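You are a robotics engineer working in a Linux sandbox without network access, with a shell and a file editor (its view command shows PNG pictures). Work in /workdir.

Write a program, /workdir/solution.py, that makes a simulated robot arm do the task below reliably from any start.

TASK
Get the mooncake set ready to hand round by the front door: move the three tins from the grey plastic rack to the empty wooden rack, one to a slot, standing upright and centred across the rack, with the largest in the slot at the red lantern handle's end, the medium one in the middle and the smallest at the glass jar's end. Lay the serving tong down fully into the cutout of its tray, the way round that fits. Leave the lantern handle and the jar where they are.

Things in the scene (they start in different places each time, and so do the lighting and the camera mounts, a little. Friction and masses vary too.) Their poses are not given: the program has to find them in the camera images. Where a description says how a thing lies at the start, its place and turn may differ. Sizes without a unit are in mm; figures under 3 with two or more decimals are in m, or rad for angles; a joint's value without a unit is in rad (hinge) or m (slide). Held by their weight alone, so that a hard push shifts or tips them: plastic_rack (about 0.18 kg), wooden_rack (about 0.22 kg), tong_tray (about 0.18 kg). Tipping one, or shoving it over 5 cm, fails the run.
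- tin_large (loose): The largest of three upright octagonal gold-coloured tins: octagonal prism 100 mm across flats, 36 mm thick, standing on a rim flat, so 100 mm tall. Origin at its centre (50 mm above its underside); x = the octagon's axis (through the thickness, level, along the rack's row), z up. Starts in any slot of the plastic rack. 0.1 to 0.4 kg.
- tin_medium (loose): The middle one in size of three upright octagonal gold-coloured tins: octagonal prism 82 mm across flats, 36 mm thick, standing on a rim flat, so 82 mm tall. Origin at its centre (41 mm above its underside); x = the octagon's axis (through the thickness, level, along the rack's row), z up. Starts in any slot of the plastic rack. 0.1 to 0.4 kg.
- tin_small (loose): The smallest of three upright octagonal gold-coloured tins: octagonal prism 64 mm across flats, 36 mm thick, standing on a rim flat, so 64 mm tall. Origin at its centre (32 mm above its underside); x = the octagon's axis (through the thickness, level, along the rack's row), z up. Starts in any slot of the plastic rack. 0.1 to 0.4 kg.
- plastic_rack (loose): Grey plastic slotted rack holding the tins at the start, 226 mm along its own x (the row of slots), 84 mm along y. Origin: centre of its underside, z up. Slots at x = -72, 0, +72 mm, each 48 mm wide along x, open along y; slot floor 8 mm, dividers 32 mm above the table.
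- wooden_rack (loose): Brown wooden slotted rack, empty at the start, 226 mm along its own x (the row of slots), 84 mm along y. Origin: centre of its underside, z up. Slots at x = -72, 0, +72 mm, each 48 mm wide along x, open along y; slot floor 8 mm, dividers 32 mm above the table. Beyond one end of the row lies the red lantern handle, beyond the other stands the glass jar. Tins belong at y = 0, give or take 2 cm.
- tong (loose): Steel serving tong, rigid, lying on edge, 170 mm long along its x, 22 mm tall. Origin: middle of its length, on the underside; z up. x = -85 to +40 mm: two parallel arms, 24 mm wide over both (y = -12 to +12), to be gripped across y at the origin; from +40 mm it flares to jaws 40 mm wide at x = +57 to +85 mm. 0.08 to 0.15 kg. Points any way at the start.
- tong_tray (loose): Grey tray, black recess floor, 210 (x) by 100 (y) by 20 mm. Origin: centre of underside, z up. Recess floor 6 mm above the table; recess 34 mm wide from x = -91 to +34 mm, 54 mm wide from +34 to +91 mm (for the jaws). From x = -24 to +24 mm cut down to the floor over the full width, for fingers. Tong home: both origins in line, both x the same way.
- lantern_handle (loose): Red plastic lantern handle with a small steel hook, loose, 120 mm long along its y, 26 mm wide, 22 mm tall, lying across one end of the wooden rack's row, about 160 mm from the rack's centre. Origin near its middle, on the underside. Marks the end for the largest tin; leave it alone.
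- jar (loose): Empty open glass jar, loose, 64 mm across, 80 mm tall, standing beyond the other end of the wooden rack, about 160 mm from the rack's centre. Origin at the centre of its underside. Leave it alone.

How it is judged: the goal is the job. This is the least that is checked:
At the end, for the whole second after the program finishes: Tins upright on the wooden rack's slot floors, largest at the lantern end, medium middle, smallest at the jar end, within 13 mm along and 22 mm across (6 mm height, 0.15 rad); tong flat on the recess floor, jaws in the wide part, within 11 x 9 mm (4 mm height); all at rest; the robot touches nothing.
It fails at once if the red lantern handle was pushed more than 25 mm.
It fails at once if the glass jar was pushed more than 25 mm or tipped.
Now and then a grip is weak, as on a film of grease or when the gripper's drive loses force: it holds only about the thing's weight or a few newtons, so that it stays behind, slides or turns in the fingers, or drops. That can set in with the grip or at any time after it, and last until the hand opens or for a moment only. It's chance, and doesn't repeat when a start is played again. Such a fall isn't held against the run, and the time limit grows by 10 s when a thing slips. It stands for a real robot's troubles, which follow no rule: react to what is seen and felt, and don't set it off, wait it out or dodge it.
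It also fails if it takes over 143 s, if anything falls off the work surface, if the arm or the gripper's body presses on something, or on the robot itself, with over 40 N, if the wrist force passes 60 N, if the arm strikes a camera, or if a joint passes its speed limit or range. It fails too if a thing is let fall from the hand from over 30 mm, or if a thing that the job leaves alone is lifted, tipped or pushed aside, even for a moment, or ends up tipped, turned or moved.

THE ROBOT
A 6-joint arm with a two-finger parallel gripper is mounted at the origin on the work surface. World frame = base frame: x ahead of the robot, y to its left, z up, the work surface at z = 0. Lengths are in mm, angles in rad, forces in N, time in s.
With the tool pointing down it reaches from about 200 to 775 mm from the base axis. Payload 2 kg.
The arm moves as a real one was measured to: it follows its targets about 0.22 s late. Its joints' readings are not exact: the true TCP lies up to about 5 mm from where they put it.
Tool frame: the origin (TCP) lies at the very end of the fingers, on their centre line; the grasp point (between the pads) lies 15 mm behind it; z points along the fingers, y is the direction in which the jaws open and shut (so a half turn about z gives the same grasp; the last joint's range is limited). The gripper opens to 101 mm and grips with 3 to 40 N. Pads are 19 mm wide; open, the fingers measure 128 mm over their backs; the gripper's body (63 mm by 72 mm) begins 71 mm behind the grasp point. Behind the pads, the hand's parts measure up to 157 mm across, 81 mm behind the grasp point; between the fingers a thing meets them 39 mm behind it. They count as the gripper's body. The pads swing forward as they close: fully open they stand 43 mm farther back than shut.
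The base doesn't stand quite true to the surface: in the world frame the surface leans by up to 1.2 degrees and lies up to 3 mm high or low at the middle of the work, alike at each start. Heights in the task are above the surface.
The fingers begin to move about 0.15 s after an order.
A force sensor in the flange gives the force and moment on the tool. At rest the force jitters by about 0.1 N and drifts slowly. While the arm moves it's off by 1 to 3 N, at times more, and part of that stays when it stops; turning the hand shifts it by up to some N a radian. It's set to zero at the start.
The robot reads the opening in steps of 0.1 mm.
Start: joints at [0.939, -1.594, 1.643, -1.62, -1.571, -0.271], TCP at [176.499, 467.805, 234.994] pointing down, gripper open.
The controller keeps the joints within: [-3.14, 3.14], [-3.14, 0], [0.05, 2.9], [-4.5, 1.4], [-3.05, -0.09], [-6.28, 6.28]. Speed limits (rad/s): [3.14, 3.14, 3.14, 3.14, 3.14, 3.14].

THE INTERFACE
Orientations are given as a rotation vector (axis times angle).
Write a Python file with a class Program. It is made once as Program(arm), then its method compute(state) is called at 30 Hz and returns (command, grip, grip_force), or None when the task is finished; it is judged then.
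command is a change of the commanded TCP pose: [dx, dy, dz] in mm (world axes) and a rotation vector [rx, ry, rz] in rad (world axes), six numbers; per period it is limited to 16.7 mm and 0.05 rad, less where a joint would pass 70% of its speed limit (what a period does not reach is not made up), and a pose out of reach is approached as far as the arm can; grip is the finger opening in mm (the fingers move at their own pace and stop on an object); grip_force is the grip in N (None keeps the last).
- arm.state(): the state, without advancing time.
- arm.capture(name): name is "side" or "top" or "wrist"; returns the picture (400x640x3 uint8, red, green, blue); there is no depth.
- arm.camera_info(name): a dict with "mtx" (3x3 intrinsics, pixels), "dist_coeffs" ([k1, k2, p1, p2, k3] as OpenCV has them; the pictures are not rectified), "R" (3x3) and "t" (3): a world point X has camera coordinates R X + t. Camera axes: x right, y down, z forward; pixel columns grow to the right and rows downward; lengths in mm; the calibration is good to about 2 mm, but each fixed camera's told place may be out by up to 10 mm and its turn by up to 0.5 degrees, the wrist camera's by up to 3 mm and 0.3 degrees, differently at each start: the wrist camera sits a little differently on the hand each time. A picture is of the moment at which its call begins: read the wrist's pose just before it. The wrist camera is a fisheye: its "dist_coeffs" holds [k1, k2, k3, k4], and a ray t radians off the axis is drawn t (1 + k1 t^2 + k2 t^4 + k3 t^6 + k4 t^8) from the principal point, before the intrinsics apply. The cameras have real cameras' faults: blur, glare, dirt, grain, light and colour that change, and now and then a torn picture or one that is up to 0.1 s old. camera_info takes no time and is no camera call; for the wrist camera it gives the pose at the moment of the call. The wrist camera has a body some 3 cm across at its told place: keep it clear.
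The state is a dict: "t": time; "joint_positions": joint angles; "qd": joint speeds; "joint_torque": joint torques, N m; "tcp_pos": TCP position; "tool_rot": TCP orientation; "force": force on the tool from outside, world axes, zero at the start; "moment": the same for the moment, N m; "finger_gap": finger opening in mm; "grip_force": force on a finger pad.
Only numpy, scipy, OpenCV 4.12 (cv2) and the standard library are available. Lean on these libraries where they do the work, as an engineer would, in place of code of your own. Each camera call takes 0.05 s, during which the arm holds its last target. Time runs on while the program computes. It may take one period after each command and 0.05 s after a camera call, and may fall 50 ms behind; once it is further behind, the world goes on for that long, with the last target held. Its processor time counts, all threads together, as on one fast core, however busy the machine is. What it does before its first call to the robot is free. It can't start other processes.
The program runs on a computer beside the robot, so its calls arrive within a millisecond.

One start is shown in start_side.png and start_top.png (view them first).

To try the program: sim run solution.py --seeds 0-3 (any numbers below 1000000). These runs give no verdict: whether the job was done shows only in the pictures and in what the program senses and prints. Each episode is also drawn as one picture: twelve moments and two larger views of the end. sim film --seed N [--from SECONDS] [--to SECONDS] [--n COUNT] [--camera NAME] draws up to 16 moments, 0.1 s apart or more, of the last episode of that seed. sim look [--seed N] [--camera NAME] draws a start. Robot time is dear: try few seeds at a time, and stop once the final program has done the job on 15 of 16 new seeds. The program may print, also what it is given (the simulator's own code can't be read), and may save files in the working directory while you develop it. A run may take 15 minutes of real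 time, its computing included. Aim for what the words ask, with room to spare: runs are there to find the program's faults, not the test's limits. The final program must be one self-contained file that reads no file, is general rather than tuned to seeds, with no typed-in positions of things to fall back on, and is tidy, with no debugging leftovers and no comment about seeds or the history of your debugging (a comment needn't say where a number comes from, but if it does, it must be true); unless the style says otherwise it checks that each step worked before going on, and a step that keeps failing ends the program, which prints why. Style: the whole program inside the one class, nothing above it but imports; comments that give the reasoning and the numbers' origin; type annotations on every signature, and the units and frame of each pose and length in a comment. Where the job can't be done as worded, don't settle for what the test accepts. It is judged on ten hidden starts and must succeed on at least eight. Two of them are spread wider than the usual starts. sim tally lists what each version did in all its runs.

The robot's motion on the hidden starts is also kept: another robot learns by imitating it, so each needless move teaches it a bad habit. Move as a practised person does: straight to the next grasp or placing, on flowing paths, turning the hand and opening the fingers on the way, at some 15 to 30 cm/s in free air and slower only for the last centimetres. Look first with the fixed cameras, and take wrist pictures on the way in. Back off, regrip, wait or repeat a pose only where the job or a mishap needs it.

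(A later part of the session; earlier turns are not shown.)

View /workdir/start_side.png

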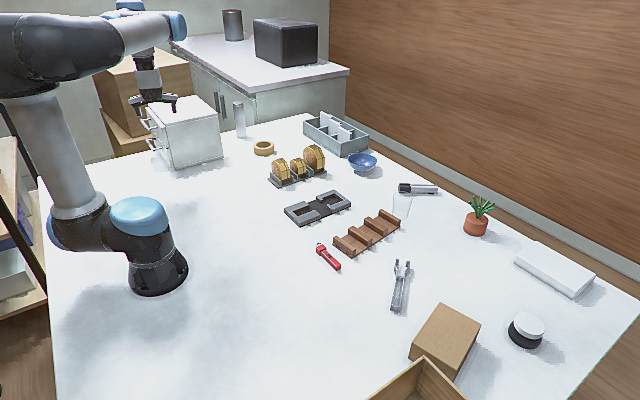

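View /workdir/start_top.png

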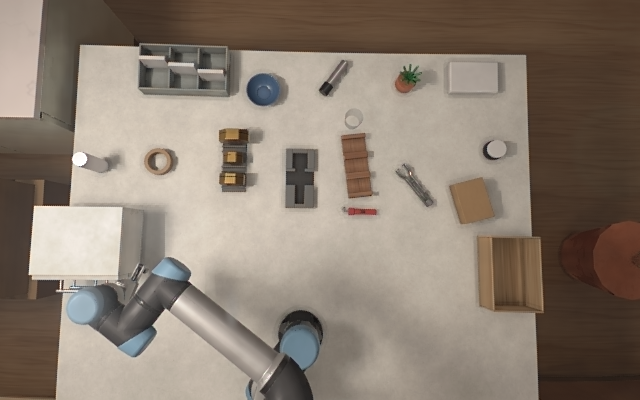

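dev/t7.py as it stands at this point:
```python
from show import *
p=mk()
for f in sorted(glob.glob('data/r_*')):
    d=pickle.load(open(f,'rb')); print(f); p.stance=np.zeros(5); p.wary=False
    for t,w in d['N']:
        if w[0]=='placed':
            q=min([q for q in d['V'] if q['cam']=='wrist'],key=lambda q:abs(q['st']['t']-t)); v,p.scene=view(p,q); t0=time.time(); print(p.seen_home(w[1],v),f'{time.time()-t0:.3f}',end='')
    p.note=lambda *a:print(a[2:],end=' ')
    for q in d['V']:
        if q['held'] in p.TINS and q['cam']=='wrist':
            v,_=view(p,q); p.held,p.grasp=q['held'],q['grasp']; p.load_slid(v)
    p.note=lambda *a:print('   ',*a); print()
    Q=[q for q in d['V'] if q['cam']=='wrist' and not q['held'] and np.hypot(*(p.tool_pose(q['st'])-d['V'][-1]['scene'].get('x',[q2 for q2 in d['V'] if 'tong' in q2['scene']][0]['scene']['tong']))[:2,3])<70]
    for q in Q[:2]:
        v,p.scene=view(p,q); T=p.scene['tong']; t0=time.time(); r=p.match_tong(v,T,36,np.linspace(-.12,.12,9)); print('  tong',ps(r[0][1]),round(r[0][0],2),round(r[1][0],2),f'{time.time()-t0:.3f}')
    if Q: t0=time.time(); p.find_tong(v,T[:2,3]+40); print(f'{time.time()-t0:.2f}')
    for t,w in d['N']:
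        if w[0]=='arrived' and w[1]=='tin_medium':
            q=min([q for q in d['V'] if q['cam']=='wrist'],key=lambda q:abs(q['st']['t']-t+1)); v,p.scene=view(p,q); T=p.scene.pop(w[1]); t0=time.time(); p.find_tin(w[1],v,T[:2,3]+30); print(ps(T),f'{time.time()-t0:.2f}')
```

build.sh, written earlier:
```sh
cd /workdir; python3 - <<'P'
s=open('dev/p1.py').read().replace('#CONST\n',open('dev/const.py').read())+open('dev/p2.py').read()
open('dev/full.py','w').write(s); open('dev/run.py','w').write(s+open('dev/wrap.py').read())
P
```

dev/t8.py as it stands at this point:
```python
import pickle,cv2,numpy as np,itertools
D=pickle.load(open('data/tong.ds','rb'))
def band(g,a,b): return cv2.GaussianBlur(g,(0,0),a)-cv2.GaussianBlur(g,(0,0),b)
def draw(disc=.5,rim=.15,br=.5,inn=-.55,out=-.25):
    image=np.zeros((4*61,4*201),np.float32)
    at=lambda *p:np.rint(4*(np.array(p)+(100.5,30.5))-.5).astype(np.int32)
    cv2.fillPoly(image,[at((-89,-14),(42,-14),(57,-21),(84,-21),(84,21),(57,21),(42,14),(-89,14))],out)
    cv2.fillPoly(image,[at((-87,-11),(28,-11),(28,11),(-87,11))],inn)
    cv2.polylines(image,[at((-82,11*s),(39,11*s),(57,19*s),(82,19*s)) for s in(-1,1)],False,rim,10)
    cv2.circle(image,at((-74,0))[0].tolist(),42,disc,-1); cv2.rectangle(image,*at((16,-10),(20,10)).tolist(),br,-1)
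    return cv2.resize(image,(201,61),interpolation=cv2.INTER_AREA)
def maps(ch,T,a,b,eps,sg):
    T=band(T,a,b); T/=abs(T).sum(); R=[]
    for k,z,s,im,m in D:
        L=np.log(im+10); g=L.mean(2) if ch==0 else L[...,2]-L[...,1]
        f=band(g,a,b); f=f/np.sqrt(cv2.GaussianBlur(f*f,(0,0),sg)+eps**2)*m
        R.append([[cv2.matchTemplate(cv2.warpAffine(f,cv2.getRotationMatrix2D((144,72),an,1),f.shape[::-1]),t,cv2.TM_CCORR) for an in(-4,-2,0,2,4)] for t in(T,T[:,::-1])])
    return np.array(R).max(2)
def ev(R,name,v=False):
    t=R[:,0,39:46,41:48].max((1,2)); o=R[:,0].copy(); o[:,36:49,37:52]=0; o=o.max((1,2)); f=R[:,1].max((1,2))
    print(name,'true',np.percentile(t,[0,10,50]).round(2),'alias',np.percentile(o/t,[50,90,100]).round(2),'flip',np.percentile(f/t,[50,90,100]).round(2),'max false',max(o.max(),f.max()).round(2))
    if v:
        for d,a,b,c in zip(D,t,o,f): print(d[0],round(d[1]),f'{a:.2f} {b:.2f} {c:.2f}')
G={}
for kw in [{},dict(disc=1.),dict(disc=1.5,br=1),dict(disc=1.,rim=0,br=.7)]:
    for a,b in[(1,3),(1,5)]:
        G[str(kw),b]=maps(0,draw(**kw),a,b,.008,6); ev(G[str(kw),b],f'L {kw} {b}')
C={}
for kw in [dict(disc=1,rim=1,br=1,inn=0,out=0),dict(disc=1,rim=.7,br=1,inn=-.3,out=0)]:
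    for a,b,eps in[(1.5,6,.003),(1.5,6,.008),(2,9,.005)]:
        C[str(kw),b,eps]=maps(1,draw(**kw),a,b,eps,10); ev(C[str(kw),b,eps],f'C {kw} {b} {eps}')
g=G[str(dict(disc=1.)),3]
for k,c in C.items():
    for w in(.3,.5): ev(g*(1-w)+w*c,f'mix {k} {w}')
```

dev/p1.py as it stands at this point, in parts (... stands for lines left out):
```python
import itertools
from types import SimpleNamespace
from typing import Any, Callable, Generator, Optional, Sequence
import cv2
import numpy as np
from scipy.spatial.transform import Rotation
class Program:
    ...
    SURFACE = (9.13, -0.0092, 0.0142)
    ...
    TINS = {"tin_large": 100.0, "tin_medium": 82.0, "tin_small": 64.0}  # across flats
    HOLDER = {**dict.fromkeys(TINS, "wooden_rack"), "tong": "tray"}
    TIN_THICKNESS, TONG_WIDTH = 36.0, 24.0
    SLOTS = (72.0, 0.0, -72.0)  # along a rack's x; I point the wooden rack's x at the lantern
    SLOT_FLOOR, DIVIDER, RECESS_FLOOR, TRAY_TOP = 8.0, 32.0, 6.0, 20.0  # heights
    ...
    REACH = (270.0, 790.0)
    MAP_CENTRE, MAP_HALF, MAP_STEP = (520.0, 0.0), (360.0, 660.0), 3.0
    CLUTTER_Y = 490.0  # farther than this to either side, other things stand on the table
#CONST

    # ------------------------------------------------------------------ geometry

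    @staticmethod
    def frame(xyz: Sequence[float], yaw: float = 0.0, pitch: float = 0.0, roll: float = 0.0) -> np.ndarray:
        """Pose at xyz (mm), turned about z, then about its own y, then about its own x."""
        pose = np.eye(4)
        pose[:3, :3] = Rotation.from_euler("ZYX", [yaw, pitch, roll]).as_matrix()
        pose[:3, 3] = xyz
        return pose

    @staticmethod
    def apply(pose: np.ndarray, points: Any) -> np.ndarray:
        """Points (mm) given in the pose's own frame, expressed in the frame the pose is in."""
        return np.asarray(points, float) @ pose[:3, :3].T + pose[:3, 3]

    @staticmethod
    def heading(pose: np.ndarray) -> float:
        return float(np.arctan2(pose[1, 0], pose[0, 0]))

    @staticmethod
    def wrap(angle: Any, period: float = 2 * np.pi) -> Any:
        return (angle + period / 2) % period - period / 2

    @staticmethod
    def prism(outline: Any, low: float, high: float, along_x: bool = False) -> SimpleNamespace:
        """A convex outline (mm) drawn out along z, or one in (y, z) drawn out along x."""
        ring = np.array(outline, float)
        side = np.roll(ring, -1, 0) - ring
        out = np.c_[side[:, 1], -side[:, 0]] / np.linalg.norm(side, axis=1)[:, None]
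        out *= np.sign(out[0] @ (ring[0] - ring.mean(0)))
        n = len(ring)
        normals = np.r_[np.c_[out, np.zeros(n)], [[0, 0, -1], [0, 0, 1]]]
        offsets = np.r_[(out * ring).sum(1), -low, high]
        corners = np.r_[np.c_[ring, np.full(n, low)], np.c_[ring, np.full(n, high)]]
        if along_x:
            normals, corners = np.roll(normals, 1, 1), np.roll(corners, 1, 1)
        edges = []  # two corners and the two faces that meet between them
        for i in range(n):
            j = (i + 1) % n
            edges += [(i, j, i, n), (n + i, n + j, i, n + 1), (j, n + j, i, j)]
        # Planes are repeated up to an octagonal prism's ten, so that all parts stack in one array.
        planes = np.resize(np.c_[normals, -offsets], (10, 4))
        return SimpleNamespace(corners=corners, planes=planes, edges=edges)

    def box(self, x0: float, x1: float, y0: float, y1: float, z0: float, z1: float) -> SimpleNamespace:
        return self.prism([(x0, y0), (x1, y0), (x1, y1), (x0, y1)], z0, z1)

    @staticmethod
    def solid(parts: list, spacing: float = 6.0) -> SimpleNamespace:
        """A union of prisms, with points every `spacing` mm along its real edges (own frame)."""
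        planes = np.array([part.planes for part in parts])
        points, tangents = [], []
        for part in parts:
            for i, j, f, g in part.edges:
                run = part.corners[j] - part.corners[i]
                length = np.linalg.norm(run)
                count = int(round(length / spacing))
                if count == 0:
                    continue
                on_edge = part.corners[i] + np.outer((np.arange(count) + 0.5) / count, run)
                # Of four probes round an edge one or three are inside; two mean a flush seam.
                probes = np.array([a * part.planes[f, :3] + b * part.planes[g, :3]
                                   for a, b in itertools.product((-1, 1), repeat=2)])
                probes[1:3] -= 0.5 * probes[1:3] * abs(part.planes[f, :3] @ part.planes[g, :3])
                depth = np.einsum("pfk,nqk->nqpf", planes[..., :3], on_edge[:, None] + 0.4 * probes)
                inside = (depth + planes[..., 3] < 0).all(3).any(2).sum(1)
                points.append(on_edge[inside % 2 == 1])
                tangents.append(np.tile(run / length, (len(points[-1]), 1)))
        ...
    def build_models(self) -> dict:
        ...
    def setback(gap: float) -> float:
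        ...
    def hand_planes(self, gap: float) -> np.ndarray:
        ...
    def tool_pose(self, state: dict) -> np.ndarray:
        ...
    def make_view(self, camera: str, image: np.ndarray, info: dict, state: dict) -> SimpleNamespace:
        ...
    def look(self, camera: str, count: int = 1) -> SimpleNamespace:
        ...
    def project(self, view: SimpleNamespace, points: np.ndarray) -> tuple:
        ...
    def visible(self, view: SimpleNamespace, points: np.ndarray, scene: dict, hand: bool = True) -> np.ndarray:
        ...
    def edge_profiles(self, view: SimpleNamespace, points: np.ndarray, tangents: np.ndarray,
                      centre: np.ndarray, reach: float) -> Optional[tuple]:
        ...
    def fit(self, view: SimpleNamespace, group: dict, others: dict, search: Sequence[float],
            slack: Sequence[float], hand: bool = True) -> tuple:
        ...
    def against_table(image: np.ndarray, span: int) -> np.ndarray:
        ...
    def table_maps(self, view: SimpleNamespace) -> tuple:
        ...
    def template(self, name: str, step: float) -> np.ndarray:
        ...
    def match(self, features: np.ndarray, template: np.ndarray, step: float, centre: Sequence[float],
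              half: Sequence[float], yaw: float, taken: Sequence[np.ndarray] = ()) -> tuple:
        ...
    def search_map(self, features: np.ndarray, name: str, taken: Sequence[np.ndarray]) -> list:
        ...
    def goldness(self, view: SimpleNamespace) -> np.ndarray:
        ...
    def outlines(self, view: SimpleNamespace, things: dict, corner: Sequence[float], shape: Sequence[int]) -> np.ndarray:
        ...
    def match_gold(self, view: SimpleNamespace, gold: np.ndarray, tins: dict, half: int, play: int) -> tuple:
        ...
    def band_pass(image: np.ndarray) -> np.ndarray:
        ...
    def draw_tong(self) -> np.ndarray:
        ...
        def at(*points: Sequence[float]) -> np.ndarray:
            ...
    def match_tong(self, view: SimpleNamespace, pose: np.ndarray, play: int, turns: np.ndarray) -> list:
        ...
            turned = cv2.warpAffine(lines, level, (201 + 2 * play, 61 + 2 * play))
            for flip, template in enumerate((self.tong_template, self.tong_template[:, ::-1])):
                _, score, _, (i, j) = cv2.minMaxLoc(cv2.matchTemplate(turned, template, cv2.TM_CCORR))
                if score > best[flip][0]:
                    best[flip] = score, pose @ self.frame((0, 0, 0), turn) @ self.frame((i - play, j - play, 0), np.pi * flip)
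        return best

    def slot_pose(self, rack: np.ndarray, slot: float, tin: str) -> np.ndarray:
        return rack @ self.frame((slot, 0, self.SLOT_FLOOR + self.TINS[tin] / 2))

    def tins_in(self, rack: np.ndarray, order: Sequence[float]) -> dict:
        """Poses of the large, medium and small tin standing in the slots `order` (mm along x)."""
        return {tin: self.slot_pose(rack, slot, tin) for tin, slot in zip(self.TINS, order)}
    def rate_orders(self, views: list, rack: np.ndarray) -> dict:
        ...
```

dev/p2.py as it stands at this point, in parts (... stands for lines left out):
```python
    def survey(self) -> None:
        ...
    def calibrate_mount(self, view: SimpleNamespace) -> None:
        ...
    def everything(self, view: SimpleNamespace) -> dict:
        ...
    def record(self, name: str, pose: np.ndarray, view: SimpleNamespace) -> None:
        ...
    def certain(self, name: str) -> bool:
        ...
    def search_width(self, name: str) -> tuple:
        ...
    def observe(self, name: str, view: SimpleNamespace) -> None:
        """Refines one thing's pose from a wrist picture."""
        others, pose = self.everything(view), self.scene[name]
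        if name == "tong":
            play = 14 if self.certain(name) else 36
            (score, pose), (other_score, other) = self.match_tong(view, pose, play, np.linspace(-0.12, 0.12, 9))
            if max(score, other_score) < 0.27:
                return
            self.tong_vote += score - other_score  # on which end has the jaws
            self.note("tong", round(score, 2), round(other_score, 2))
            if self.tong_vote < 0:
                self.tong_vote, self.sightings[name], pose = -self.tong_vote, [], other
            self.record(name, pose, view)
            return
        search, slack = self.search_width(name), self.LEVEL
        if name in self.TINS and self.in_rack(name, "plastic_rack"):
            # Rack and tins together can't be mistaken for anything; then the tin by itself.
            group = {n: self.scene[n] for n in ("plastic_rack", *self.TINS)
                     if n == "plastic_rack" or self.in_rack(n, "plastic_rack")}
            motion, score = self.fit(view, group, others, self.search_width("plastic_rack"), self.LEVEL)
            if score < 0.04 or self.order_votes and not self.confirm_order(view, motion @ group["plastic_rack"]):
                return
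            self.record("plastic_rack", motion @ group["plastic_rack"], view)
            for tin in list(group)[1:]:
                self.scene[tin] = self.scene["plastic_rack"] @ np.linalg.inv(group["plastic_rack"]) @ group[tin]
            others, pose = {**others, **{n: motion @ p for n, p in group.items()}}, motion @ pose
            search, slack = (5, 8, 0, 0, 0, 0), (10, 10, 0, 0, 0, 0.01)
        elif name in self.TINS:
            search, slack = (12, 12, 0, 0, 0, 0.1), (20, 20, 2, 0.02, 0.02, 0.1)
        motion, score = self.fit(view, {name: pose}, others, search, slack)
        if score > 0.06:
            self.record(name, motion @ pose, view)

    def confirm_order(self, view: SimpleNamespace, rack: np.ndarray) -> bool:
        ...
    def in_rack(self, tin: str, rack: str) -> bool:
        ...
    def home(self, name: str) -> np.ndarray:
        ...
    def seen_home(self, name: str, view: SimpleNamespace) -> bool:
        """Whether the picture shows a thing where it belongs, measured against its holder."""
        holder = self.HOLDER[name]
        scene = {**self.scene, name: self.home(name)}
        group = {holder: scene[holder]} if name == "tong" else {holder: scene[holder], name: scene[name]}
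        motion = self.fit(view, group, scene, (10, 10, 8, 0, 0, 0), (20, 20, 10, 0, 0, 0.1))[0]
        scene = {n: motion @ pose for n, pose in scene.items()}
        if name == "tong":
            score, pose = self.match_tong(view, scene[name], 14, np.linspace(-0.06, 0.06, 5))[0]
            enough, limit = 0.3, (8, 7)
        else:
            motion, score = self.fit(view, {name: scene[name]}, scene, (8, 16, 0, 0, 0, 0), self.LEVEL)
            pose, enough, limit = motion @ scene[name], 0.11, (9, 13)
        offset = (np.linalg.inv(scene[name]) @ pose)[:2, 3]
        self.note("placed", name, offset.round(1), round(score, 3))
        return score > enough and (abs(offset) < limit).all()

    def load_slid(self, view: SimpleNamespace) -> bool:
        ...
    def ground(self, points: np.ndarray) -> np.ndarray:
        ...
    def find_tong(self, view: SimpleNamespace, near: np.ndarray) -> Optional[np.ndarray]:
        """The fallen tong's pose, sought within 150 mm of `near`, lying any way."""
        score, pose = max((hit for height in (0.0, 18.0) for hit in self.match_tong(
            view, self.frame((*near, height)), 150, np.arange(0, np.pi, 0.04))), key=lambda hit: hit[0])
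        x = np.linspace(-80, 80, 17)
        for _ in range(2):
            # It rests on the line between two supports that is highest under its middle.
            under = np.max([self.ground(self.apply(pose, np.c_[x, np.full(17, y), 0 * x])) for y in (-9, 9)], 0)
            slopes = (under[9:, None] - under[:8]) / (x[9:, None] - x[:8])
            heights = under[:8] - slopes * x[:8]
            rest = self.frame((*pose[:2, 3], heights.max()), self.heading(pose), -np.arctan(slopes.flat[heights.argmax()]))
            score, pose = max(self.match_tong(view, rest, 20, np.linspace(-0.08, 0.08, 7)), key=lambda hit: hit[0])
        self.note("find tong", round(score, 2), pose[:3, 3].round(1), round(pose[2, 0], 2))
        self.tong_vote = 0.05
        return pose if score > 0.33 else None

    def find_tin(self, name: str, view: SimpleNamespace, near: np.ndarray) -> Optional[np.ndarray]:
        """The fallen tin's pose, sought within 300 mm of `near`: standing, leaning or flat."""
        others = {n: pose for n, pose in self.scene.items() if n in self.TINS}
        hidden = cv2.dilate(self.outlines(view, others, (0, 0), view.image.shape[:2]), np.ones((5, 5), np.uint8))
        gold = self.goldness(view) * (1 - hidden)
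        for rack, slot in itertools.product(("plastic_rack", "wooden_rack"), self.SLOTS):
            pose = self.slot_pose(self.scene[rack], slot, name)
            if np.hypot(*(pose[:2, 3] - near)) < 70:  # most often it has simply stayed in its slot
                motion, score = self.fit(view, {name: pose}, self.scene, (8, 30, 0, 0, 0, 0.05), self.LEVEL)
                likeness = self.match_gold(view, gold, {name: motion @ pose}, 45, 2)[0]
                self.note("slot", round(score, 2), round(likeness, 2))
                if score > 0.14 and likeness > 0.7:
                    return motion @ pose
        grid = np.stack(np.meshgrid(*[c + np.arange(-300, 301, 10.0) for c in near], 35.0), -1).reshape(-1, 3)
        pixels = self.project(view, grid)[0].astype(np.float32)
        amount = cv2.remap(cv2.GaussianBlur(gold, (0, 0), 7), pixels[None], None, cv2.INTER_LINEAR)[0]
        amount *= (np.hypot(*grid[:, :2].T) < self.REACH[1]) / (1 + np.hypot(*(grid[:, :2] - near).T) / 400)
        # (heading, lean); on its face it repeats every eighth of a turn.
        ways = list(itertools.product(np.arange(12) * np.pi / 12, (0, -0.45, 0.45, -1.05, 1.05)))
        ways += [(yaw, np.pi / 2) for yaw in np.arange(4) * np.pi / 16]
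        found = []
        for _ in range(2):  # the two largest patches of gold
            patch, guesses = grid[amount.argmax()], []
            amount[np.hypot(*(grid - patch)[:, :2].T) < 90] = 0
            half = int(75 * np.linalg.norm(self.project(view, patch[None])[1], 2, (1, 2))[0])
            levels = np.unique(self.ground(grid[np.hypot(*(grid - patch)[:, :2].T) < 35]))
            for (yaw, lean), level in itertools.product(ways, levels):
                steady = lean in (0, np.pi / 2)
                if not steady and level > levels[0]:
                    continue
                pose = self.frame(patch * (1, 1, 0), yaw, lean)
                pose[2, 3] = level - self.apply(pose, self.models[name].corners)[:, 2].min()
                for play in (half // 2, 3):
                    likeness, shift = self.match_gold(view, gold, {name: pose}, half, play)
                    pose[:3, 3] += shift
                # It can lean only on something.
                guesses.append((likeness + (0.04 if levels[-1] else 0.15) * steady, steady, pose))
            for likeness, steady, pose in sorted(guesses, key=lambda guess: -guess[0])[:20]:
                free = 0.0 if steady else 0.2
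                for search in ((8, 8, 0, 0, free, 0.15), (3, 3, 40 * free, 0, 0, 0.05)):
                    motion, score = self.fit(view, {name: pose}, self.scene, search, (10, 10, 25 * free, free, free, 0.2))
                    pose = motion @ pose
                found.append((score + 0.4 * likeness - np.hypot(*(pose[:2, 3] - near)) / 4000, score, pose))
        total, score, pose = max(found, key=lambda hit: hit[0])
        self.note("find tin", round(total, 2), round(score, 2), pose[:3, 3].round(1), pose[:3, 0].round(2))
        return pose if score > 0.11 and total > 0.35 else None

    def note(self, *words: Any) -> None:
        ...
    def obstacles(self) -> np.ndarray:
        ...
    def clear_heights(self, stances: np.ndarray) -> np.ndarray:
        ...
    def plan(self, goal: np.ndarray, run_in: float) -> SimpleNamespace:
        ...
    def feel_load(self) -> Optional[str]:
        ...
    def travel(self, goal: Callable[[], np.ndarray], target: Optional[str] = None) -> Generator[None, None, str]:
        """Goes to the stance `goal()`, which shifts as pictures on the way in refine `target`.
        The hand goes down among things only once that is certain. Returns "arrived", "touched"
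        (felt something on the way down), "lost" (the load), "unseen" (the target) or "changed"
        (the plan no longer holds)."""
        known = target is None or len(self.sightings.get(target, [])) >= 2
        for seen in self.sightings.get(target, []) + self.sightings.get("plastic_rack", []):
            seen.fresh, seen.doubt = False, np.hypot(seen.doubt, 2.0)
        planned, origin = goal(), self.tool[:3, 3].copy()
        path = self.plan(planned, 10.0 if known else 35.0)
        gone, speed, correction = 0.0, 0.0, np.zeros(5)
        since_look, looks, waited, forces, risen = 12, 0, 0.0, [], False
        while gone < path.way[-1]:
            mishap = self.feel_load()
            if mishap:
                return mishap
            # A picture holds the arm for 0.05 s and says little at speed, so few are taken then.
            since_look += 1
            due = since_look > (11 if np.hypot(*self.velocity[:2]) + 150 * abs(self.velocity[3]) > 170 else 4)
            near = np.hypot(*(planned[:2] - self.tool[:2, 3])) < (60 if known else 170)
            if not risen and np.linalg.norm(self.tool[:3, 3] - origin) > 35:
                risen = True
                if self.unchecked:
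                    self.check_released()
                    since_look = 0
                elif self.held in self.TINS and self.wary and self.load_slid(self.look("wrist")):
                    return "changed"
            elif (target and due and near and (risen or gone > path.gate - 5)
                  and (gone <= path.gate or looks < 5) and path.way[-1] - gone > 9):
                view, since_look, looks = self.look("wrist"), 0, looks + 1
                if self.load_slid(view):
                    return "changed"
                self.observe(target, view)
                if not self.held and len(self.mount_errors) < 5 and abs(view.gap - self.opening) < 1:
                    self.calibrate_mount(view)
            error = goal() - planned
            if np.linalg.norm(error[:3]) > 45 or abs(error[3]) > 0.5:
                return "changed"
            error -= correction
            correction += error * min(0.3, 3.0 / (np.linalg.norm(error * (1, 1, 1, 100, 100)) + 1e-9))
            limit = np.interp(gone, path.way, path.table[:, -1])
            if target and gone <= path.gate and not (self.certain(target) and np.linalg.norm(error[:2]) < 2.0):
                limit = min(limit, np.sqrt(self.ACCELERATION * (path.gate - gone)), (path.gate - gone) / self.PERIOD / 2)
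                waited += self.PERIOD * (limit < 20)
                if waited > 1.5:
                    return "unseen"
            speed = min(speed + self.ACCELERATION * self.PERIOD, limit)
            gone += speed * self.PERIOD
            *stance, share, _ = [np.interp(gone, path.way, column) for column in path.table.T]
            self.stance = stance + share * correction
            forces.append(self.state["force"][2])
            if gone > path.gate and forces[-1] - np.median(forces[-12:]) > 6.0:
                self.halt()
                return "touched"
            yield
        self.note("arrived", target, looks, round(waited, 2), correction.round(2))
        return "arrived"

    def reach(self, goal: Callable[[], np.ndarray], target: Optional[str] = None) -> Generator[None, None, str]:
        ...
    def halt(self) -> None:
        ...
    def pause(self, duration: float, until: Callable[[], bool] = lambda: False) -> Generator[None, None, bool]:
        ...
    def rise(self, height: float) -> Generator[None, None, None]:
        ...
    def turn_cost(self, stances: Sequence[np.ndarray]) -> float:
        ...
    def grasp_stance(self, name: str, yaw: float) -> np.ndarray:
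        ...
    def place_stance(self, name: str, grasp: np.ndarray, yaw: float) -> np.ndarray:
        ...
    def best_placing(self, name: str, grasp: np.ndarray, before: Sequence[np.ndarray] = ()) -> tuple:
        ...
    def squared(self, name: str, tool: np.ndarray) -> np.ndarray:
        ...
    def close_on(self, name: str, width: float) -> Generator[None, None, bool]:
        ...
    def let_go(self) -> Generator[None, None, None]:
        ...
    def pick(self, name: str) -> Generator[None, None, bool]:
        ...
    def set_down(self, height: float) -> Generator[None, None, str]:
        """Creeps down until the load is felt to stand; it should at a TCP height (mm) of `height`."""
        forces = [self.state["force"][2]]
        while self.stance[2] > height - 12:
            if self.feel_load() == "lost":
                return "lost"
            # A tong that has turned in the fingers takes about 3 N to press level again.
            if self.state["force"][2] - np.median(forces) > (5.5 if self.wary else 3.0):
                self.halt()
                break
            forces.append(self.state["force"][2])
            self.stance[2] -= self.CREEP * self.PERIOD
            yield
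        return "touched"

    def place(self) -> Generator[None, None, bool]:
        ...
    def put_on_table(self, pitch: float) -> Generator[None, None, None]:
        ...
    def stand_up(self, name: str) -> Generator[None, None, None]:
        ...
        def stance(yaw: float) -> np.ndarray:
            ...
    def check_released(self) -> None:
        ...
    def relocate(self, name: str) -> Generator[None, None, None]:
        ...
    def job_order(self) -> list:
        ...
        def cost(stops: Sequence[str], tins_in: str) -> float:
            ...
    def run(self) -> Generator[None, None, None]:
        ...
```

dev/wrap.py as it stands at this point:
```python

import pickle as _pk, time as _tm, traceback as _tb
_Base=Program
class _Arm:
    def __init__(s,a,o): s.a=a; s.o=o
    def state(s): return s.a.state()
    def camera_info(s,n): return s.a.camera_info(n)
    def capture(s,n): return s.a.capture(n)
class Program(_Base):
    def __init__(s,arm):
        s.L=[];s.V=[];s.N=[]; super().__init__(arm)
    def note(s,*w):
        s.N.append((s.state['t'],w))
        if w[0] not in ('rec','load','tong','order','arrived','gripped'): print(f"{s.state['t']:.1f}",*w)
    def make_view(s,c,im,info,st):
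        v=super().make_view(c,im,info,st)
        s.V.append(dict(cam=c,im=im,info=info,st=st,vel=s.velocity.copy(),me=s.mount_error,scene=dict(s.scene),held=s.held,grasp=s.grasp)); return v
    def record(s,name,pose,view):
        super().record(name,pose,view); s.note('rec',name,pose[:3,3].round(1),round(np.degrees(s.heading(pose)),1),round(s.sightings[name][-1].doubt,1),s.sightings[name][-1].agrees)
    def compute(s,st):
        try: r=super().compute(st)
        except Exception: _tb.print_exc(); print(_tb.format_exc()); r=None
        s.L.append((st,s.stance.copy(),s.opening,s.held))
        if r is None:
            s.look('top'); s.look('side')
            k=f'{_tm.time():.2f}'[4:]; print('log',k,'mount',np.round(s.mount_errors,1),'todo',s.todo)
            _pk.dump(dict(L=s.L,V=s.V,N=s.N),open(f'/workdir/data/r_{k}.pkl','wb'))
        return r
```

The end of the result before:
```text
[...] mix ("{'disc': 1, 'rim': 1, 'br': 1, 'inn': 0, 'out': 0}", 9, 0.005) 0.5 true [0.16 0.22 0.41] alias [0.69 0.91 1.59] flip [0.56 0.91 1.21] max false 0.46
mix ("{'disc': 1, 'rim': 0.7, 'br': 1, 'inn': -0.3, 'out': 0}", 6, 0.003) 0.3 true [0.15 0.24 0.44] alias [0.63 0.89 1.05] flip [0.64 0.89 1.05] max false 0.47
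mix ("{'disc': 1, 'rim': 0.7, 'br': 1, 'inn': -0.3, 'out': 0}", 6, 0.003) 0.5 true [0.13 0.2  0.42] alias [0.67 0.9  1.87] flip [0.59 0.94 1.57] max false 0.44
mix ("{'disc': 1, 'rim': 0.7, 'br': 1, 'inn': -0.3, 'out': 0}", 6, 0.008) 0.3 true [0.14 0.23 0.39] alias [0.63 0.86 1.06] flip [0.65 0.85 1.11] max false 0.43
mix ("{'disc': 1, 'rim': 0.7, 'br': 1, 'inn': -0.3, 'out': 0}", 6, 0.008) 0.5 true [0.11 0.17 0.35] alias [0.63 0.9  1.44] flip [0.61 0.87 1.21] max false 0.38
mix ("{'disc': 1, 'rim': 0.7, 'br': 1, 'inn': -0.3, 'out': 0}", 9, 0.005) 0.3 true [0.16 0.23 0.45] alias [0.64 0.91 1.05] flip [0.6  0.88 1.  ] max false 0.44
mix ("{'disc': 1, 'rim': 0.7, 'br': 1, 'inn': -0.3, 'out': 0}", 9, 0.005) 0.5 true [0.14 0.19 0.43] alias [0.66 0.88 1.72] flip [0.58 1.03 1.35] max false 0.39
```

```bash
cd /workdir; python3 - <<'E'
s=open('dev/t8.py').read(); s=s[:s.index('G={}')]
s=s.replace("g=L.mean(2) if ch==0 else L[...,2]-L[...,1]","g=L.mean(2) if ch!=1 else L[...,2]-L[...,1]\n        if ch>1: g=cv2.morphologyEx(cv2.GaussianBlur(g,(0,0),.7),cv2.MORPH_TOPHAT,cv2.getStructuringElement(cv2.MORPH_ELLIPSE,(ch,ch)))")
s+='''
g=maps(0,draw(disc=.7),1,3,.008,6); c=maps(1,draw(disc=1,rim=1,br=1,inn=0,out=0),1.5,6,.006,10)
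ev(.7*g+.3*c,'mix',1)
for k in (7,9,29):
    r=maps(k,draw(disc=0,rim=1,br=1.5,inn=0,out=0) if k<20 else draw(disc=1,rim=1,br=1,inn=0,out=0),1,3,.006,6); ev(r,f'ridge{k}'); ev(.4*g+.3*c+.3*r,'all',k==9)
'''
exec(s)
E
```

```text
mix true [0.16 0.24 0.41] alias [0.66 0.88 0.97] flip [0.65 0.78 0.97] max false 0.45
218102 102 0.26 0.13 0.17
218102 80 0.47 0.28 0.32
218102 55 0.42 0.25 0.27
218102 34 0.33 0.22 0.25
218226 94 0.54 0.32 0.33
218226 81 0.62 0.36 0.38
218226 79 0.61 0.36 0.35
218226 75 0.63 0.37 0.36
218226 63 0.65 0.37 0.35
218226 44 0.62 0.37 0.34
218229 95 0.53 0.33 0.34
218229 71 0.54 0.30 0.30
218229 49 0.52 0.29 0.31
218238 111 0.24 0.22 0.21
218238 88 0.33 0.20 0.18
218238 65 0.28 0.19 0.16
218238 44 0.26 0.21 0.18
218276 152 0.48 0.29 0.29
218295 112 0.16 0.12 0.16
218295 88 0.25 0.17 0.19
218295 64 0.24 0.15 0.18
218295 43 0.23 0.19 0.20
218295 31 0.21 0.17 0.19
218304 109 0.54 0.32 0.32
218304 87 0.51 0.31 0.33
218304 65 0.60 0.37 0.35
218304 44 0.59 0.30 0.32
218311 85 0.41 0.31 0.29
218311 63 0.41 0.32 0.28
218311 43 0.39 0.30 0.26
218311 31 0.35 0.27 0.22
218311 28 0.35 0.29 0.22
218934 152 0.24 0.22 0.22
218934 94 0.28 0.25 0.22
218934 80 0.32 0.24 0.23
218934 61 0.34 0.23 0.21
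218934 42 0.29 0.20 0.21
218935 107 0.39 0.32 0.29
218935 85 0.51 0.33 0.34
218935 63 0.45 0.27 0.28
218935 43 0.40 0.24 0.25
218936 100 0.39 0.27 0.27
218936 85 0.63 0.37 0.39
218936 64 0.60 0.36 0.41
218936 43 0.59 0.34 0.36
218977 151 0.45 0.30 0.30
218977 92 0.54 0.45 0.39
218977 78 0.52 0.40 0.38
218977 59 0.49 0.39 0.31
218977 40 0.44 0.39 0.31
218977 30 0.40 0.37 0.30
218977 27 0.36 0.35 0.27
ridge7 true [0.16 0.23 0.39] alias [0.89 1.14 1.67] flip [0.87 1.12 1.26] max false 0.64
all true [0.17 0.23 0.39] alias [0.68 0.9  1.11] flip [0.69 0.8  0.97] max false 0.42
ridge9 true [0.16 0.24 0.39] alias [0.91 1.21 1.86] flip [0.86 1.1  1.39] max false 0.64
all true [0.17 0.23 0.39] alias [0.68 0.9  1.17] flip [0.69 0.8  1.  ] max false 0.42
218102 102 0.29 0.13 0.17
218102 80 0.43 0.24 0.27
218102 55 0.40 0.24 0.23
218102 34 0.35 0.21 0.22
218226 94 0.47 0.31 0.29
218226 81 0.55 0.34 0.34
218226 79 0.54 0.34 0.32
218226 75 0.57 0.35 0.33
218226 63 0.57 0.34 0.32
218226 44 0.54 0.34 0.30
218229 95 0.50 0.36 0.35
218229 71 0.47 0.30 0.29
218229 49 0.48 0.31 0.29
218238 111 0.23 0.24 0.23
218238 88 0.30 0.19 0.19
218238 65 0.20 0.17 0.15
218238 44 0.17 0.18 0.15
218276 152 0.58 0.38 0.38
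218295 112 0.18 0.12 0.13
218295 88 0.22 0.17 0.16
218295 64 0.22 0.14 0.18
218295 43 0.23 0.18 0.16
218295 31 0.24 0.17 0.17
218304 109 0.50 0.34 0.34
218304 87 0.46 0.30 0.32
218304 65 0.58 0.39 0.35
218304 44 0.58 0.34 0.34
218311 85 0.38 0.30 0.30
218311 63 0.37 0.30 0.29
218311 43 0.36 0.29 0.26
218311 31 0.32 0.26 0.23
218311 28 0.33 0.28 0.23
218934 152 0.23 0.25 0.21
218934 94 0.25 0.29 0.20
218934 80 0.29 0.23 0.20
218934 61 0.32 0.21 0.22
218934 42 0.26 0.17 0.20
218935 107 0.37 0.30 0.30
218935 85 0.49 0.33 0.35
218935 63 0.42 0.28 0.28
218935 43 0.36 0.24 0.24
218936 100 0.33 0.23 0.24
218936 85 0.53 0.34 0.34
218936 64 0.52 0.33 0.36
218936 43 0.53 0.33 0.34
218977 151 0.56 0.39 0.39
218977 92 0.54 0.42 0.37
218977 78 0.50 0.38 0.36
218977 59 0.45 0.35 0.30
218977 40 0.42 0.33 0.30
218977 30 0.35 0.32 0.27
218977 27 0.34 0.30 0.27
ridge29 true [0.18 0.26 0.42] alias [0.83 1.09 1.62] flip [0.83 1.08 1.35] max false 0.6
all true [0.17 0.23 0.4 ] alias [0.68 0.85 1.21] flip [0.68 0.79 0.95] max false 0.42
```

```bash
cd /workdir; python3 - <<'E'
s=open('dev/p1.py').read()
a=s.index("    @staticmethod\n    def band_pass("); b=s.index("    def slot_pose(")
s=s[:a]+'''    @staticmethod
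    def band_pass(image: np.ndarray, fine: float, coarse: float) -> np.ndarray:
        return cv2.GaussianBlur(image, (0, 0), fine) - cv2.GaussianBlur(image, (0, 0), coarse)

    def draw_tong(self) -> np.ndarray:
        """The tong's top face at 1 mm a pixel, as brightness and blueness, band-passed. Its edges
        are no use, its shadow's being stronger; but rims, hinge and bridge are brighter and bluer
        than the gap between them. Their places were read off wrist pictures, and the weights
        chosen on such pictures for the best lead over a false match."""

        def at(*points: Sequence[float]) -> np.ndarray:  # mm in the tong's frame -> quarter pixels
            return np.rint(4 * (np.array(points) + (100.5, 30.5)) - 0.5).astype(np.int32)

        layers = []
        for shade, gap, rim, hinge, bridge, band, weight in ((-0.25, -0.55, 0.15, 0.7, 0.5, (1.0, 3.0), 0.7),
                                                             (0, 0, 1, 1, 1, (1.5, 6.0), 0.3)):
            image = np.zeros((4 * 61, 4 * 201), np.float32)
            side = np.array([(-89, 14), (42, 14), (57, 21), (84, 21)])
            cv2.fillPoly(image, [at(*side, *side[::-1] * (1, -1))], shade)
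            cv2.rectangle(image, *at((-87, -11), (28, 11)).tolist(), gap, -1)
            cv2.polylines(image, [at((-82, 11 * s), (39, 11 * s), (57, 19 * s), (82, 19 * s)) for s in (-1, 1)], False, rim, 10)
            cv2.circle(image, at((-74, 0))[0].tolist(), 42, hinge, -1)
            cv2.rectangle(image, *at((16, -10), (20, 10)).tolist(), bridge, -1)
            layer = self.band_pass(cv2.resize(image, (201, 61), interpolation=cv2.INTER_AREA), *band)
            layers.append(layer * weight / abs(layer).sum())
        return cv2.merge(layers)

    def match_tong(self, view: SimpleNamespace, pose: np.ndarray, play: int, turns: np.ndarray) -> list:
        """Seeks the tong in the plane of its top face, within `play` mm of `pose` and turned by
        one of `turns`. Returns (score, pose) for it that way round and end for end."""
        half = np.array([100, 30 + 100 * abs(np.sin(turns)).max()]) + play
        half = 4 * np.ceil(half / 4).astype(int)
        x, y = np.meshgrid(*[np.arange(-h, h + 1, 4) for h in half])
        points = self.apply(pose, np.c_[x.ravel(), y.ravel(), np.full(x.size, 22.0)])
        coarse = np.c_[self.project(view, points)[0], self.visible(view, points, {})].astype(np.float32)
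        fine = cv2.warpAffine(coarse.reshape(*x.shape, 3), 4.0 * np.eye(2, 3), tuple(map(int, 2 * half + 1)))
        red, green, blue = cv2.split(np.log(np.maximum(cv2.remap(view.image, fine[..., 0], fine[..., 1], cv2.INTER_CUBIC), 0) + 10))
        layers, shown = [], cv2.erode(fine[..., 2], np.ones((5, 5), np.uint8))
        for layer, span in ((self.band_pass((red + green + blue) / 3, 1.0, 3.0), 6), (self.band_pass(blue - green, 1.5, 6.0), 10)):
            # Divided by the local contrast, down to that of the grain, so faint lines count too.
            layers.append(shown * layer / np.sqrt(cv2.blur(layer ** 2, (3 * span + 1,) * 2) + 0.007 ** 2))
        best = [(-1.0, pose), (-1.0, pose)]
        for turn in turns:
            level = cv2.getRotationMatrix2D(tuple(map(float, half)), np.degrees(turn), 1)
            level[:, 2] += np.array([100, 30]) + play - half
            turned = cv2.warpAffine(cv2.merge(layers), level, (201 + 2 * play, 61 + 2 * play))
            for flip, template in enumerate((self.tong_template, self.tong_template[:, ::-1])):
                _, score, _, (i, j) = cv2.minMaxLoc(cv2.matchTemplate(turned, template, cv2.TM_CCORR))
                if score > best[flip][0]:
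                    best[flip] = score, pose @ self.frame((0, 0, 0), turn) @ self.frame((i - play, j - play, 0), np.pi * flip)
        return best

'''+s[b:]
open('dev/p1.py','w').write(s)
s=open('dev/p2.py').read()
s=s.replace("""            play = 14 if self.certain(name) else 36
""","""            if np.hypot(*(pose - view.tool)[:2, 3]) > 110:  # the hand hides it, or its lines blur
                return
            play = int(self.search_width(name)[0]) + 4
""").replace("if max(score, other_score) < 0.27:","if max(score, other_score) < 0.17:")
s=s.replace("search, slack = (5, 8, 0, 0, 0, 0), (10, 10, 0, 0, 0, 0.01)","# Its facets' edges repeat 9 mm apart in the picture, so it may not stray far.\n            search, slack = (4, 2, 0, 0, 0, 0), (10, 1, 0, 0, 0, 0.01)")
s=s.replace("search, slack = (12, 12, 0, 0, 0, 0.1), (20, 20, 2, 0.02, 0.02, 0.1)","""pose = self.frame(self.match_gold(view, self.gold_of(name, view), {name: pose}, 45, 12)[1]) @ pose
            search, slack = (3, 3, 0, 0, 0, 0.08), (10, 10, 1, 0.01, 0.01, 0.1)""")
s=s.replace("""        others = {n: pose for n, pose in self.scene.items() if n in self.TINS}
        hidden = cv2.dilate(self.outlines(view, others, (0, 0), view.image.shape[:2]), np.ones((5, 5), np.uint8))
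        gold = self.goldness(view) * (1 - hidden)
""","""        gold = self.gold_of(name, view)
""")
s=s.replace("""    def find_tin(""","""    def gold_of(self, name: str, view: SimpleNamespace) -> np.ndarray:
        \"\"\"The gold in a picture that the other tins don't account for.\"\"\"
        others = {n: pose for n, pose in self.scene.items() if n in self.TINS and n != name}
        hidden = cv2.dilate(self.outlines(view, others, (0, 0), view.image.shape[:2]), np.ones((3, 3), np.uint8))
        return self.goldness(view) * (1 - hidden)

    def find_tin(""")
s=s.replace("""                motion, score = self.fit(view, {name: pose}, self.scene, (8, 30, 0, 0, 0, 0.05), self.LEVEL)
                likeness = self.match_gold(view, gold, {name: motion @ pose}, 45, 2)[0]
""","""                likeness, shift = self.match_gold(view, gold, {name: pose}, 45, 14)
                pose[:3, 3] += shift
                motion, score = self.fit(view, {name: pose}, self.scene, (3, 3, 0, 0, 0, 0.05), self.LEVEL)
""").replace("if score > 0.14 and likeness > 0.7:","if score > 0.13 and likeness > 0.72:")
s=s.replace("return pose if score > 0.33 else None","return pose if score > 0.22 else None").replace("enough, limit = 0.3, (8, 7)","enough, limit = 0.22, (8, 7)")
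s=s.replace("10.0 if known else 35.0","10.0 if known else 45.0")
s=s.replace("(5.5 if self.wary else 3.0)",'(5.5 if self.held == "tong" else 3.0)').replace("A tong that has turned in the fingers takes","A tong that hangs a little askew takes")
open('dev/p2.py','w').write(s)
s=open('dev/wrap.py').read()
s=s.replace("""        s.L.append(""","""        if r is not None and INJECT:
            if s.held in INJECT and s.held not in s.inj: s.inj[s.held]=st['t']+INJECT[s.held]
            for n,t in s.inj.items():
                if t<st['t']<t+.2:
                    r=(r[0],st['finger_gap']+4,r[2])
                    if st['t']<t+.04: print('INJECT',n,s.tool[:3,3].round(),s.velocity.round())
        s.L.append(""").replace("s.L=[];","s.inj={};s.L=[];").replace("_Base=Program","_Base=Program\nINJECT={}")
open('dev/wrap.py','w').write(s)
E
sh dev/build.sh; OMP_NUM_THREADS=1 python3 dev/t7.py 2>&1 | grep -E 'tong|slot' | tail -50; sed "s/^INJECT={}/INJECT={'tong':1.3,'tin_small':1.4,'tin_medium':1.2}/" dev/run.py > dev/inj.py; sim run dev/run.py --seeds 5; sim run dev/inj.py --seeds 2
```

```text
    slot 0.18 0.94
  tong [564.1 197.4 0.0 114.6] 0.3 0.27 0.057
  tong [548.8 231.8 -0.0 -61.0] 0.25 0.23 0.052
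    find tong 0.24 [544.7 341.2   7.1] -0.09
    slot 0.21 0.83
    placed tong [-2.  1.] 0.384
  tong [551.0 317.2 -0.0 -158.3] 0.32 0.19 0.057
  tong [554.2 317.6 -0.0 -159.4] 0.26 0.13 0.057
    find tong 0.27 [553.6 317.8   0. ] 0.0
    slot 0.05 -0.05
    slot 0.22 0.9
  tong [626.2 -13.2 0.0 -147.7] 0.5 0.3 0.051
    find tong 0.5 [625.8 -14.    0. ] 0.0
    slot 0.19 0.92
    placed tong [ 2. -0.] 0.332
  tong [540.4 396.2 0.0 129.5] 0.16 0.14 0.055
  tong [546.8 396.3 0.0 129.5] 0.26 0.21 0.057
    find tong 0.27 [547.5 396.2   0. ] 0.0
    slot 0.18 0.75
    placed tong [-2.  0.] 0.416
  tong [584.0 288.8 0.0 -97.6] 0.56 0.3 0.054
  tong [595.2 285.2 0.0 -97.2] 0.53 0.34 0.055
    find tong 0.52 [595.6 285.    0. ] 0.0
    slot 0.03 -0.04
    slot 0.25 0.94
    placed tong [0. 0.] 0.37
  tong [488.7 149.5 -0.0 128.6] 0.12 0.19 0.053
  tong [487.7 148.9 -0.0 130.6] 0.27 0.38 0.058
    find tong 0.4 [513.1 120.4   0. ] 0.0
    slot 0.21 0.85
True 0.013    placed tong [-2.  2.] 0.29
  tong [563.3 197.4 -0.0 116.3] 0.26 0.23 0.058
  tong [571.0 220.0 -0.0 112.9] 0.29 0.22 0.053
    find tong 0.31 [570.9 219.5   0. ] 0.0
    slot 0.2 0.83
    placed tong [ 1. -1.] 0.4
  tong [510.5 123.0 0.0 -47.7] 0.4 0.26 0.051
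  tong [513.2 120.0 0.0 -47.7] 0.53 0.35 0.051
    find tong 0.5 [512.5 119.8   0. ] 0.0
    slot 0.2 0.88
True 0.016    placed tong [0. 0.] 0.589
  tong [618.4 -284.0 -0.0 -125.4] 0.39 0.22 0.059
  tong [615.6 -289.2 -0.0 -125.4] 0.61 0.39 0.057
    find tong 0.6 [ 616.7 -289.2    0. ] 0.0
    slot 0.03 -0.08
    slot 0.25 0.93
  tong [625.8 -15.2 -0.0 -147.7] 0.46 0.28 0.051
  tong [634.2 -22.2 -0.0 -149.4] 0.52 0.39 0.056
    find tong 0.53 [634.1 -22.8   0. ] 0.0
    slot 0.2 0.92
seed 5: ran (36.23 s, 0.68 s of it while the program computed)
  peaks (forces smoothed over 0.04 s; joint_speed as a share of its limit): {'wrist_N': 18.31, 'joint_speed': 0.53}
  printed:
    8.5 set down tin_large touched 0.2
    9.3 placed tin_large [ 1.1 -0.3] 0.212
    14.8 replan
    18.7 set down tin_medium touched -9.9
    19.5 placed tin_medium [ 0.8 -5.5] 0.212
    26.1 set down tin_small touched 0.1
    26.8 placed tin_small [0.  0.7] 0.183
    33.5 set down tong touched 0.7
    34.8 placed tong [-1.  0.] 0.503
    log 219291.38 mount [0.6 0.8 0.6 0.9 1. ] todo []
seed 5 drawn, picture: /workdir/pics/film_17_5.png
1 run
seed 2: stopped at 108.41 s: the program stopped with an error, or used up its computing time (108.41 s, 9.64 s of it while the program computed)
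  peaks (forces smoothed over 0.04 s; joint_speed as a share of its limit): {'wrist_N': 29.57, 'joint_speed': 0.45}
  printed:
    Traceback (most recent call last):
      File "/workdir/dev/inj.py", line 1202, in compute
        _pk.dump(dict(L=s.L,V=s.V,N=s.N),open(f'/workdir/data/r_{k}.pkl','wb'))
        ~~~~~~~~^^^^^^^^^^^^^^^^^^^^^^^^^^^^^^^^^^^^^^^^^^^^^^^^^^^^^^^^^^^^^^^
    OSError: [Errno 27] File too large
    INJECT tong [520. 260.  70.] [-27. -46.  21.   1.]
    6.0 slip felt
    6.0 replan
    6.3 set down tong lost 72.5
    8.2 find tong 0.45 [507.3 253.5  11.4] 0.14
    21.5 set down tong touched -0.1
    22.3 placed tong [-3.  1.] 0.357
    28.9 set down tin_large touched -0.3
    29.7 placed tin_large [ 0.7 -0.6] 0.247
    33.5 slip felt
    33.5 replan
    33.7 set down tin_medium lost 110.9
    35.2 slot 0.03 0.71
    35.2 find tin 0.49 0.17 [ 478.4 -100.7   45.7] [-0.46  0.08 -0.88]
    47.9 on table touched [ 313.6 -214.6   34.4    2.5   -1.1] -3.0
    52.1 find tin 0.62 0.18 [ 355.8 -243.9   18. ] [-0.  0. -1.]
    62.1 on table touched [ 313.6 -214.6   30.8    2.5   -1.1] -2.7
    66.4 find tin 0.64 0.22 [ 332.9 -226.7   41. ] [-0.82  0.58 -0.  ]
    75.4 set down tin_medium touched -0.1
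    76.2 placed tin_medium [ 1.1 -0.2] 0.212
    INJECT tin_small [ 478. -139.  150.] [-184.  207.   42.    0.]
    80.4 slip felt
    80.4 replan
    80.7 set down tin_small lost 98.5
    82.4 slot 0.09 0.01
    82.4 slot 0.07 0.75
    82.4 find tin 0.57 0.2 [398.2 -57.9  50. ] [-0.  0. -1.]
    88.8 slot 0.07 0.79
    88.8 find tin 0.56 0.18 [399.8 -58.1  50. ] [-0.  0. -1.]
    95.1 slot 0.06 0.79
    95.1 find tin 0.55 0.17 [399.9 -58.   50. ] [-0.  0. -1.]
    101.3 slot 0.07 0.79
    101.3 find tin 0.56 0.18 [399.9 -58.   50. ] [-0.  0. -1.]
    107.6 slot 0.06 0.79
    107.6 find tin 0.56 0.18 [399.8 -58.1  50. ] [-0.  0. -1.]
    Stopped at 107.6 s: tin_small isn't in its place after 5 tries
    log 219436.75 mount [0.2 0.4 0.5 0.5 0.6] todo ['tin_small']
seed 2 drawn, picture: /workdir/pics/film_18_2.png
1 run
```

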